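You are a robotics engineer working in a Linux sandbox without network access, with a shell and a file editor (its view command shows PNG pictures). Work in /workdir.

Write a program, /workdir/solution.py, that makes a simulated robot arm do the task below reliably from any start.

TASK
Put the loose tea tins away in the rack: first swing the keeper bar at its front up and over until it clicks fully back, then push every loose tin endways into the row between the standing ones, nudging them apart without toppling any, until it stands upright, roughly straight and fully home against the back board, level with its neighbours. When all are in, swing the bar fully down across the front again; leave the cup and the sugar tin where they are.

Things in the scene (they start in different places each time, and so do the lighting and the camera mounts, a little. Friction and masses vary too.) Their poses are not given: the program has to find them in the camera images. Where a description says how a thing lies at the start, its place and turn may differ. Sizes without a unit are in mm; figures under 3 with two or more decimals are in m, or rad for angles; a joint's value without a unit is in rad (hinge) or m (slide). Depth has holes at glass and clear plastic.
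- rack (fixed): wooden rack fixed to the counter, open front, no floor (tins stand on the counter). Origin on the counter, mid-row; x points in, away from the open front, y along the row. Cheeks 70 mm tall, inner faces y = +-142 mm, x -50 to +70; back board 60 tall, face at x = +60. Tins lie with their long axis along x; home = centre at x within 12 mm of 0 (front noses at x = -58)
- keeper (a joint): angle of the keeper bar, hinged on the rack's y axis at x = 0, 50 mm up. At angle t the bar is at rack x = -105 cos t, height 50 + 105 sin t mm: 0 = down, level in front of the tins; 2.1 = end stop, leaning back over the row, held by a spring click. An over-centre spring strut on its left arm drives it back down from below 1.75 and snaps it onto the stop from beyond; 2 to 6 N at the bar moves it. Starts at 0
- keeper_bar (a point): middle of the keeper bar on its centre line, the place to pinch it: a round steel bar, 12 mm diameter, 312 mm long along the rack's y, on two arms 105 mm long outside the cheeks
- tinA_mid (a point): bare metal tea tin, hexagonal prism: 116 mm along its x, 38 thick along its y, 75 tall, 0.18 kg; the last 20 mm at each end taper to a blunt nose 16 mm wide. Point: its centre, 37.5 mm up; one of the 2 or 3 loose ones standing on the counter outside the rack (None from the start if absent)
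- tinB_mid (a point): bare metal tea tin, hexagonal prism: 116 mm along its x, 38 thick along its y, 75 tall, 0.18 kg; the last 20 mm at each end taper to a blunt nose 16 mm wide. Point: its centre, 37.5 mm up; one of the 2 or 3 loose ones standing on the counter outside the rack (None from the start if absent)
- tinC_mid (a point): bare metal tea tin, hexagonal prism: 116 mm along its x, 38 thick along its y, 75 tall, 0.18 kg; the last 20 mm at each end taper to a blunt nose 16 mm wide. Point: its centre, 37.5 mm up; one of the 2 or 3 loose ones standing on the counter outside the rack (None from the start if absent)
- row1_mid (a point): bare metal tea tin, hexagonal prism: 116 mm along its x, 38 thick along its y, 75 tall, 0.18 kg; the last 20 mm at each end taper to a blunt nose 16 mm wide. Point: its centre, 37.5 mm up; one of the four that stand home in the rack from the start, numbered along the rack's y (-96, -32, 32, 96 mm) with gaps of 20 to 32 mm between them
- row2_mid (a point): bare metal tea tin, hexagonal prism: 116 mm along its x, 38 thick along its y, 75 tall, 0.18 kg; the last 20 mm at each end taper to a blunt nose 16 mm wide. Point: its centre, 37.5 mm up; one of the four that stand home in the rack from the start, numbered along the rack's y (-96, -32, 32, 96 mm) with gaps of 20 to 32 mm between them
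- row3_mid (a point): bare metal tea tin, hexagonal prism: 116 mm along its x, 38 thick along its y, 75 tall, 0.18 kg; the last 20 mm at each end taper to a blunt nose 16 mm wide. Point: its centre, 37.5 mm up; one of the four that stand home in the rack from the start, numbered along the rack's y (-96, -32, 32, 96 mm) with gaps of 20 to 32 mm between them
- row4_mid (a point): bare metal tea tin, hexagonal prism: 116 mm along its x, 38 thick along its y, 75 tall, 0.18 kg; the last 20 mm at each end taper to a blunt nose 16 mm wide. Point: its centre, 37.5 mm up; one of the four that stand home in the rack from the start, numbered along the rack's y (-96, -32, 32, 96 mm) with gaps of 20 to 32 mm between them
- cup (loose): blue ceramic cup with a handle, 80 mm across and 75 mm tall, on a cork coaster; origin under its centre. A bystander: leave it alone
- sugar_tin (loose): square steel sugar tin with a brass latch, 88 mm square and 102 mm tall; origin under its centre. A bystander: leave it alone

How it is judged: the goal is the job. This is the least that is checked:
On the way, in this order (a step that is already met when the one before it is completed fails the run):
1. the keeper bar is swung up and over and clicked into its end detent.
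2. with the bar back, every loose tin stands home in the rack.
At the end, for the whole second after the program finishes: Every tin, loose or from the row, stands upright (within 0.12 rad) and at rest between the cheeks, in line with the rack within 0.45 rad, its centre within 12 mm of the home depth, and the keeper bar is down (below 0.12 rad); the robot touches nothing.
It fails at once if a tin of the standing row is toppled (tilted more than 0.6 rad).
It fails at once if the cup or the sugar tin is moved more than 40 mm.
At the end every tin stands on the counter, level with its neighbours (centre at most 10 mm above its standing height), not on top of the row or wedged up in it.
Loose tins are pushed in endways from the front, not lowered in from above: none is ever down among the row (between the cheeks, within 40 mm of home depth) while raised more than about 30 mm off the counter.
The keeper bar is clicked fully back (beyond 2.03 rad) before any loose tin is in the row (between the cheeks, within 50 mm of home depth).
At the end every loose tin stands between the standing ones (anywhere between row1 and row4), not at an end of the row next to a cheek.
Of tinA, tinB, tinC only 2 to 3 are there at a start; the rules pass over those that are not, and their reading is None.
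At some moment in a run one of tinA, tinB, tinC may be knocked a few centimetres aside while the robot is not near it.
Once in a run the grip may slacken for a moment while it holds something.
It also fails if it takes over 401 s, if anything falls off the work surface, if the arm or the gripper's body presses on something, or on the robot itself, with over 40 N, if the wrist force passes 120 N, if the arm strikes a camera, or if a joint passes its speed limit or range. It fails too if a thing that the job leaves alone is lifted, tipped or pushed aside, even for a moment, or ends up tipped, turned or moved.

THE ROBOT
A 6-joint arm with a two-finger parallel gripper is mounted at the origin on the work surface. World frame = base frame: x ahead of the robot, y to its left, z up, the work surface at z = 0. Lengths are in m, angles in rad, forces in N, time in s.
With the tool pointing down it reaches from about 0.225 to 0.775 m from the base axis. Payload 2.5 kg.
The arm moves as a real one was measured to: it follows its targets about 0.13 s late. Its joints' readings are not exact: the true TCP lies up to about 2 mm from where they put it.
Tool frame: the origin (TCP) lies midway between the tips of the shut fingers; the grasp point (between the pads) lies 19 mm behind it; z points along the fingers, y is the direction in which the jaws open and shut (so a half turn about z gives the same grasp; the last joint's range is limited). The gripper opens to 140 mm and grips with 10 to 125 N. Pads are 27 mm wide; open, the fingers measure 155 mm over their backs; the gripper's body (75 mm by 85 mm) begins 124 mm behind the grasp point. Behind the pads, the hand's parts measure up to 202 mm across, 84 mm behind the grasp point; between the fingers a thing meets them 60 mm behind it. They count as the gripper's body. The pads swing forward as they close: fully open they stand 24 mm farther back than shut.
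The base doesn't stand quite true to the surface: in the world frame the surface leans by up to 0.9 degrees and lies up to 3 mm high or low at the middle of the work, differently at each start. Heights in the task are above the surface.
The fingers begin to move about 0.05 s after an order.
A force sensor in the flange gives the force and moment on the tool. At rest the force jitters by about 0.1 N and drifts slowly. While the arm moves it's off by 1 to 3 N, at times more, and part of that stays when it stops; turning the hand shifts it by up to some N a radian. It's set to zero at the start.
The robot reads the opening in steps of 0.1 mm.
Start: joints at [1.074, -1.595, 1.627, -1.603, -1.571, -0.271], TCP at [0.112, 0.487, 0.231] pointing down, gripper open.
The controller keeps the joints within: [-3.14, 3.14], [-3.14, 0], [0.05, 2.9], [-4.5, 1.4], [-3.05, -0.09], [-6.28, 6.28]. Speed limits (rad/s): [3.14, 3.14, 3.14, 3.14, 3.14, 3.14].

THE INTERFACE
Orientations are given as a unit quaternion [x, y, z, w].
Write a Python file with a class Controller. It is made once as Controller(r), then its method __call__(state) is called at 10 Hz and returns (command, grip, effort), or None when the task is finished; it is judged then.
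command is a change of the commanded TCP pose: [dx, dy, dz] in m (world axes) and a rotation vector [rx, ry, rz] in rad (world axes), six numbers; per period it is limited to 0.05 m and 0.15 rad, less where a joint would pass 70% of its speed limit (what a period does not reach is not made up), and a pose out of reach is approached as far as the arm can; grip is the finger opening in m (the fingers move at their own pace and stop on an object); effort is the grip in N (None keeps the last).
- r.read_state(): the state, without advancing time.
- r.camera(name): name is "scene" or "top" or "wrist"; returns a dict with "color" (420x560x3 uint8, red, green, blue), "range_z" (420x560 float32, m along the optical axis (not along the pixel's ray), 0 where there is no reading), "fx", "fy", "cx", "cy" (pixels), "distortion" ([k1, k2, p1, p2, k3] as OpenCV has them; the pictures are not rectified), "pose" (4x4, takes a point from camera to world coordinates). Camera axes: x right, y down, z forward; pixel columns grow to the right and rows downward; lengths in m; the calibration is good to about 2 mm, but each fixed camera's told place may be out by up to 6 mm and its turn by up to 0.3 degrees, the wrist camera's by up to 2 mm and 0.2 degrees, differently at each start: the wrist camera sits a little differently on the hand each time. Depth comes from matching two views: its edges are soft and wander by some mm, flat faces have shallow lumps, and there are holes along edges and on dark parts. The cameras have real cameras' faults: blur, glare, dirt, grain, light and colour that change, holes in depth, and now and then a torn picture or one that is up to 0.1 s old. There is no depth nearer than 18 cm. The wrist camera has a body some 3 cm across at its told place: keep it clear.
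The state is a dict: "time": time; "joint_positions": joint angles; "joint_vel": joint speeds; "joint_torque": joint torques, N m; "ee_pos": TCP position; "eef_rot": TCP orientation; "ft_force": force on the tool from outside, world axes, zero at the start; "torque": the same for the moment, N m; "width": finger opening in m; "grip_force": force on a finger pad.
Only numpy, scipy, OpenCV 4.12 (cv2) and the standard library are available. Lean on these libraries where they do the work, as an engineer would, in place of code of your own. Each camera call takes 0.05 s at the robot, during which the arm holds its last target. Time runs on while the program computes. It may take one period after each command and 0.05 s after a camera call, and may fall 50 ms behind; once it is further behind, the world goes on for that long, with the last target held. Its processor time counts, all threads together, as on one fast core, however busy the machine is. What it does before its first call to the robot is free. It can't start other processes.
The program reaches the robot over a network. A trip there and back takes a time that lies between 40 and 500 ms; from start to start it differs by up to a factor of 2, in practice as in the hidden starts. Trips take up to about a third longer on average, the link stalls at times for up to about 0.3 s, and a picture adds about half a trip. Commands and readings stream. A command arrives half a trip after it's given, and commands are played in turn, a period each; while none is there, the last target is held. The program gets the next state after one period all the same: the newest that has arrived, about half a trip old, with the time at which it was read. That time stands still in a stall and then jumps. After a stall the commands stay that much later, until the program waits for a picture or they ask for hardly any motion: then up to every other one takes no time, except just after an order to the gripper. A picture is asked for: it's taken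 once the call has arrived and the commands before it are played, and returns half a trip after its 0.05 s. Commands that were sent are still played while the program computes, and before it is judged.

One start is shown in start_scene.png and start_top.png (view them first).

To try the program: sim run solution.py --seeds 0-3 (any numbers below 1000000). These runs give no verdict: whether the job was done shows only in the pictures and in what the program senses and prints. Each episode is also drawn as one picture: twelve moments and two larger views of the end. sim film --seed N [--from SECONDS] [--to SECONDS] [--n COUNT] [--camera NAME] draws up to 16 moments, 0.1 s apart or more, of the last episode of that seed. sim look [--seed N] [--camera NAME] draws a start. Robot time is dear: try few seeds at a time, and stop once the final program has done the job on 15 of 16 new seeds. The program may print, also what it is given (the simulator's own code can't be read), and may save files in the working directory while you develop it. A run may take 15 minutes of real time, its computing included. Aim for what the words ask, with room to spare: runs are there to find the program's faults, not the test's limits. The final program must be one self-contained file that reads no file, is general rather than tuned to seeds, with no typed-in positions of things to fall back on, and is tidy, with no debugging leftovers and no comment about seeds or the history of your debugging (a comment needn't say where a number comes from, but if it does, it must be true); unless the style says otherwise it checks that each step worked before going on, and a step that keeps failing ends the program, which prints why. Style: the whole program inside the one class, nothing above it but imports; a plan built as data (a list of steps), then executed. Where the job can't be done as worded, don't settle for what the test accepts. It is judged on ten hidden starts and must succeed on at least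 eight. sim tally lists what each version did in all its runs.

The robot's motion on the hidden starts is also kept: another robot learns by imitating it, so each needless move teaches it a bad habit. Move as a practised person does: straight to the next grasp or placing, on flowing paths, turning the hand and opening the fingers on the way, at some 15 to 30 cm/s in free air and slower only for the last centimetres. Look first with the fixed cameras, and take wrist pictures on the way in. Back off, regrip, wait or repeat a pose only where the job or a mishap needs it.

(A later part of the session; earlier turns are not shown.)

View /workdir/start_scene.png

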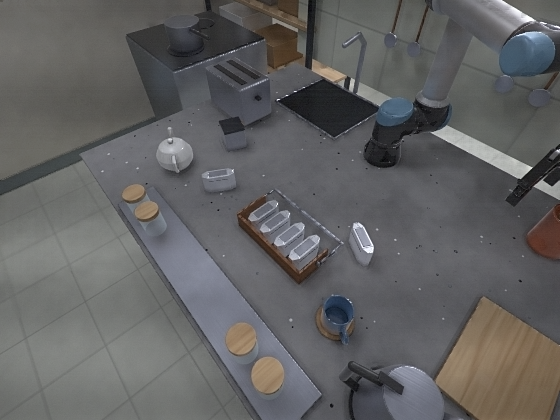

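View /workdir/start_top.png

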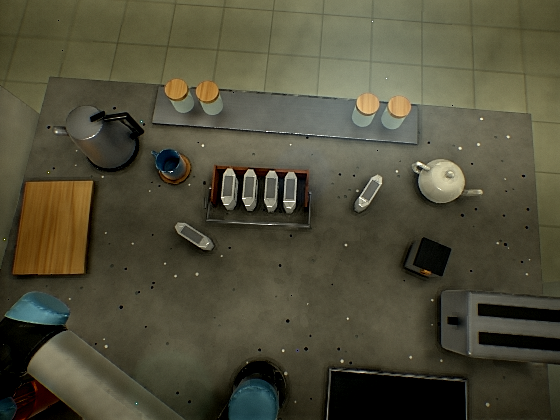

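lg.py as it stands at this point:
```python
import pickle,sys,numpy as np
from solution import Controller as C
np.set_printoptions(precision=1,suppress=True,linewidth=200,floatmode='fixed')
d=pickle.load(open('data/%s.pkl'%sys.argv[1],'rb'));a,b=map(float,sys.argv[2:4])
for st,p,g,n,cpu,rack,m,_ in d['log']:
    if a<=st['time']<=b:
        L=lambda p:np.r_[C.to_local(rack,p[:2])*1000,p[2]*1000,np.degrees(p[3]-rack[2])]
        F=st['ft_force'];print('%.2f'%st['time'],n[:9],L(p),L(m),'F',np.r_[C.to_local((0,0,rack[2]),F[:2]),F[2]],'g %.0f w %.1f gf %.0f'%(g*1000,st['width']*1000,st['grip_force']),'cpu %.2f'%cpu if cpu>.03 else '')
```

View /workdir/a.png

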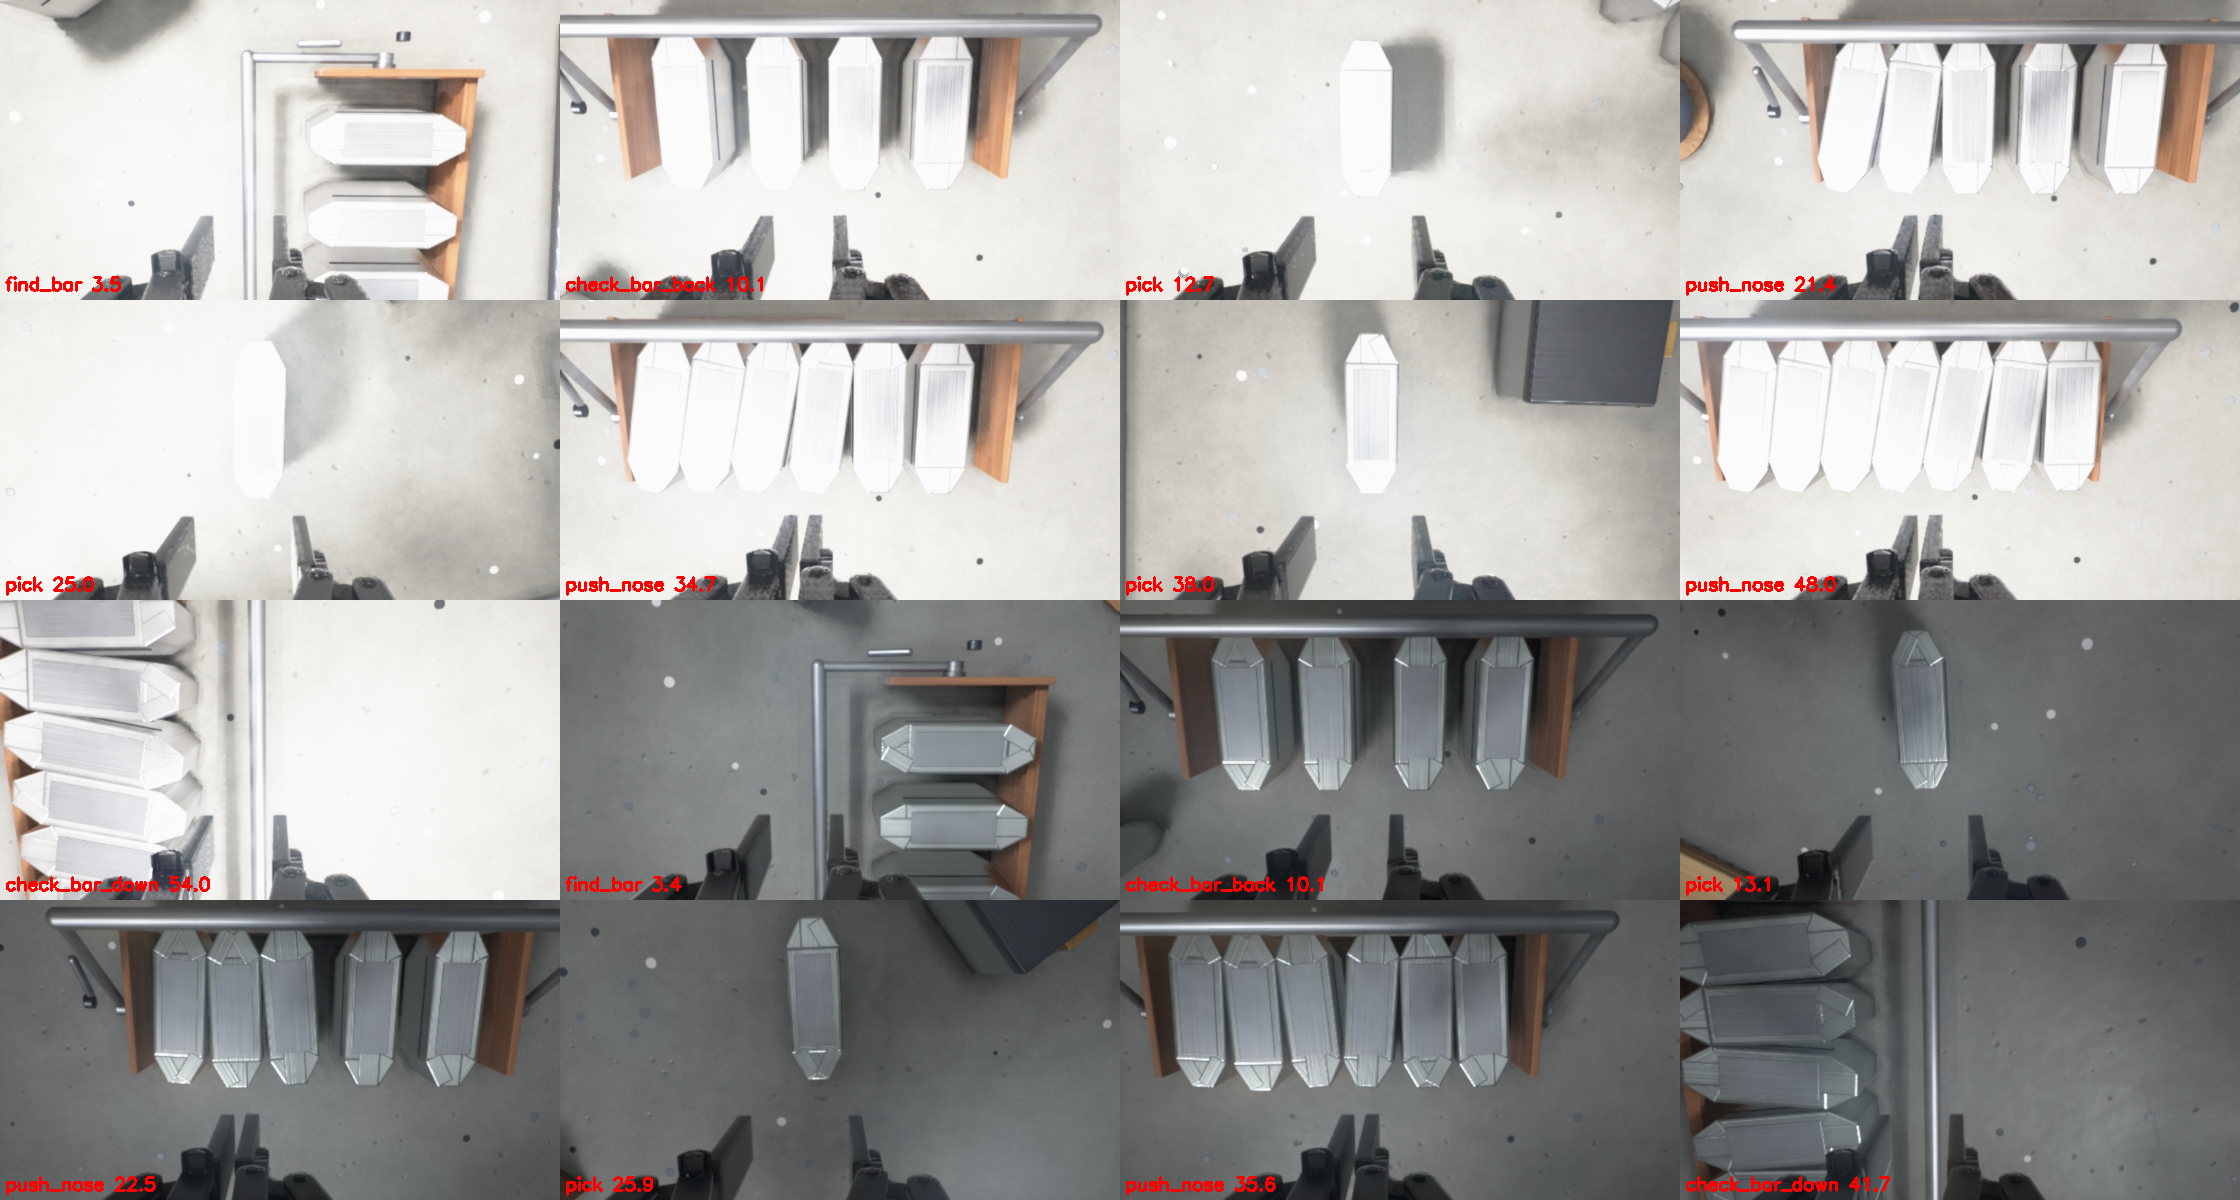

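```bash
cd /workdir; cat > sl.py <<'E'
import pickle,sys,numpy as np
for f in sys.argv[1:]:
    d=pickle.load(open('data/%s.pkl'%f,'rb'));print(f)
    out=[]
    for st,p,g,n,cpu,rack,m,_ in d['log']:
        if n=='insert' and g==0 and (st['grip_force']<50 or abs(st['width']-.0362)>.0006): out.append('%.1f:%.0fN/%.1f'%(st['time'],st['grip_force'],st['width']*1000))
    print('  ',' '.join(out))
E
python3 sl.py run_7375458665 run_7349013064; python3 lg.py run_7375458665 42.5 47.5
```

```text
run_7375458665
   39.8:43N/36.7
run_7349013064
   16.9:40N/36.8 17.0:40N/36.8
42.57 insert [-162.8  -70.0   40.8    0.0] [-187.2  -95.2   45.6   -3.4] F [ 3.1 -6.2 -2.6] g 0 w 36.2 gf 59 
42.64 insert [-152.9  -70.4   40.0   -0.0] [-185.9  -84.5   45.0   -1.9] F [ 4.9 -5.2 -2.3] g 0 w 36.2 gf 59 
42.76 insert [-143.7  -70.8   39.5    0.0] [-180.4  -73.8   43.6   -0.5] F [ 4.3 -4.4 -2.4] g 0 w 36.2 gf 59 
42.87 insert [-135.2  -71.2   39.1    0.0] [-171.3  -70.6   42.0   -0.1] F [ 4.9 -4.0 -3.0] g 0 w 36.2 gf 59 
42.97 insert [-127.3  -71.6   38.9    0.0] [-161.4  -70.3   40.8   -0.0] F [ 4.3 -3.8 -2.4] g 0 w 36.2 gf 59 
43.04 insert [-119.9  -72.0   38.8    0.0] [-154.0  -70.4   40.1   -0.0] F [ 4.5 -4.3 -2.0] g 0 w 36.2 gf 59 
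43.17 insert [-112.8  -72.4   38.7    0.0] [-142.6  -70.8   39.4   -0.0] F [ 5.2 -3.9 -2.5] g 0 w 36.2 gf 59 
43.27 insert [-105.9  -72.8   38.6    0.0] [-134.2  -71.2   39.0    0.0] F [ 4.6 -4.8 -2.2] g 0 w 36.2 gf 59 
43.37 insert [-98.9 -73.2  38.5   0.0] [-126.5  -71.6   38.7    0.0] F [ 3.8 -3.9 -3.0] g 0 w 36.2 gf 59 
43.46 insert [-91.9 -73.5  38.4   0.0] [-119.7  -72.0   38.6   -0.0] F [ 3.8 -4.9 -2.6] g 0 w 36.2 gf 59 
43.57 insert [-84.9 -73.9  38.3   0.0] [-112.0  -72.5   38.5   -0.0] F [ 3.3 -6.0 -2.7] g 0 w 36.2 gf 59 
43.67 insert [-78.0 -74.3  38.3   0.0] [-104.9  -72.9   38.4   -0.0] F [ 4.6 -5.8 -2.0] g 0 w 36.2 gf 59 
43.77 insert [-75.0 -74.5  38.2   0.0] [-97.9 -73.3  38.3  -0.0] F [ 4.0 -5.7 -1.7] g 0 w 36.2 gf 59 
43.87 insert [-75.0 -74.5  38.2   0.0] [-91.0 -73.7  38.2  -0.0] F [ 3.5 -6.5 -2.1] g 0 w 36.2 gf 59 
43.88 insert [-75.0 -74.5  38.2   0.0] [-90.4 -73.7  38.2  -0.0] F [ 4.6 -6.3 -2.2] g 46 w 36.2 gf 59 
44.03 insert [-75.0 -74.5  38.2   0.0] [-80.3 -74.8  38.0  -0.0] F [  2.0 -10.9  -1.6] g 46 w 36.2 gf 59 
44.17 push_home [-77.3 -74.5  38.1   0.0] [-76.3 -75.4  37.8  -0.1] F [  0.7 -10.9  -1.7] g 46 w 36.2 gf 59 
44.25 push_home [-84.0 -74.5  37.9   0.0] [-75.7 -75.1  37.8  -0.0] F [ 5.4 -4.3 -0.3] g 46 w 42.2 gf 0 
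44.36 push_home [-94.1 -74.5  37.4   0.0] [-75.0 -74.5  38.2  -0.0] F [ 4.3 -5.0 -0.5] g 46 w 46.0 gf 0 
44.48 push_home [-104.4  -74.5   37.0    0.0] [-75.5 -74.5  38.2  -0.0] F [ 4.5 -4.4 -0.3] g 46 w 46.0 gf 0 
44.56 push_home [-114.5  -74.5   36.6    0.0] [-77.5 -74.5  38.1  -0.0] F [ 5.0 -5.0  0.1] g 46 w 46.0 gf 0 
44.66 push_home [-121.2  -74.5   36.3    0.0] [-83.1 -74.5  37.9  -0.0] F [ 6.5 -5.1 -0.0] g 46 w 46.0 gf 0 
44.77 push_home [-123.5  -74.5   36.2    0.0] [-92.8 -74.5  37.5  -0.0] F [ 5.3 -4.7 -0.3] g 46 w 46.0 gf 0 
44.87 push_home [-123.5  -74.5   36.2    0.0] [-102.8  -74.5   37.1   -0.0] F [ 4.8 -5.2 -0.7] g 6 w 46.0 gf 0 
44.98 push_home [-123.5  -74.5   36.2    0.0] [-113.1  -74.5   36.7    0.0] F [ 5.4 -5.1 -0.4] g 6 w 46.0 gf 0 
45.08 push_home [-123.5  -74.5   36.2    0.0] [-119.6  -74.5   36.4    0.0] F [ 4.7 -5.6  0.3] g 6 w 46.0 gf 0 
45.17 push_home [-123.5  -74.5   36.2    0.0] [-122.3  -74.5   36.4    0.0] F [ 4.5 -5.5 -0.4] g 6 w 36.1 gf 0 
45.27 push_nose [-120.7  -74.5   36.2    0.0] [-123.3  -74.5   36.3    0.0] F [ 4.7 -4.8 -0.2] g 6 w 11.2 gf 0 
45.35 push_nose [-114.1  -74.5   36.2    0.0] [-123.4  -74.5   36.2    0.0] F [ 4.8 -5.2 -0.2] g 6 w 6.0 gf 0 
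45.46 push_nose [-107.3  -74.5   36.2    0.0] [-123.5  -74.5   36.2   -0.0] F [ 4.7 -4.9 -0.3] g 6 w 6.0 gf 0 
45.56 push_nose [-100.6  -74.5   36.2    0.0] [-123.2  -74.4   36.2    0.0] F [ 4.3 -5.5 -0.2] g 6 w 6.0 gf 0 
45.56 push_nose [-94.1 -74.5  36.2   0.0] [-123.2  -74.4   36.2    0.0] F [ 4.3 -5.5 -0.2] g 6 w 6.0 gf 0 
45.77 push_nose [-88.2 -74.5  36.2   0.0] [-116.0  -74.5   35.9    0.0] F [-17.9  -4.7  10.7] g 6 w 6.0 gf 11 
45.87 push_nose [-83.0 -74.5  36.2  -0.0] [-108.6  -74.5   36.2    0.0] F [ 3.0 -5.3 -0.5] g 6 w 6.0 gf 1 
45.96 push_nose [-78.4 -74.5  36.2   0.0] [-102.4  -74.5   36.2   -0.0] F [ 3.7 -4.9 -0.9] g 6 w 6.0 gf 1 
46.06 push_nose [-74.6 -74.5  36.2   0.0] [-95.9 -74.5  36.2  -0.0] F [ 3.7 -5.3  0.6] g 6 w 6.0 gf 1 
46.17 push_nose [-71.6 -74.5  36.2   0.0] [-89.4 -74.5  36.2  -0.0] F [ 3.4 -5.0  0.6] g 6 w 6.0 gf 1 
46.27 push_nose [-69.5 -74.5  36.2   0.0] [-84.1 -74.5  36.2  -0.0] F [ 3.9 -5.1  0.3] g 6 w 6.0 gf 1 
46.37 push_nose [-69.5 -74.5  36.2   0.0] [-79.4 -74.5  36.2  -0.0] F [ 3.3 -4.7 -0.3] g 6 w 6.0 gf 0 
46.46 push_nose [-72.1 -74.5  36.2   0.0] [-75.8 -74.5  36.3  -0.0] F [ 4.1 -4.1 -0.6] g 6 w 6.0 gf 0 
46.57 push_nose [-76.3 -74.5  37.4  -0.0] [-72.5 -74.5  36.2  -0.0] F [-3.9 -5.2  4.7] g 6 w 6.0 gf 4 
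46.67 push_nose [-78.5 -74.5  45.1   0.0] [-72.2 -74.5  35.6  -0.0] F [-17.3  -5.3  10.6] g 6 w 6.0 gf 11 
46.76 push_nose [-79.4 -74.5  58.3   0.0] [-72.2 -74.5  35.5  -0.0] F [-14.7  -5.4   8.1] g 6 w 6.0 gf 10 
46.87 push_nose [-79.5 -74.5  76.7   0.0] [-73.0 -74.5  36.0  -0.0] F [ 4.4 -4.3 -0.9] g 6 w 6.0 gf 0 
46.97 push_nose [-78.3 -71.3  99.4   0.0] [-75.6 -74.5  38.3  -0.0] F [ 4.4 -4.2 -1.4] g 6 w 6.0 gf 0 
47.06 push_nose [-74.7 -61.2 120.5   0.0] [-77.9 -74.5  44.3  -0.0] F [ 4.0 -5.0 -1.4] g 6 w 6.0 gf 0 
47.17 push_nose [-69.5 -46.7 137.9   0.0] [-79.2 -74.5  58.6  -0.0] F [ 4.6 -5.4 -1.4] g 6 w 6.0 gf 0 
47.27 push_nose [-65.4 -35.0 151.2   0.0] [-79.2 -73.9  74.7  -0.0] F [ 4.2 -4.9 -1.4] g 6 w 6.0 gf 0 
47.34 push_nose [-62.4 -26.7 160.6   0.0] [-78.3 -71.9  90.3  -0.0] F [ 4.7 -5.5 -0.8] g 6 w 6.0 gf 0 
47.48 push_nose [-60.6 -21.7 166.3   0.0] [-74.0 -60.7 118.1  -0.0] F [ 3.8 -5.5 -0.1] g 6 w 6.0 gf 0
```

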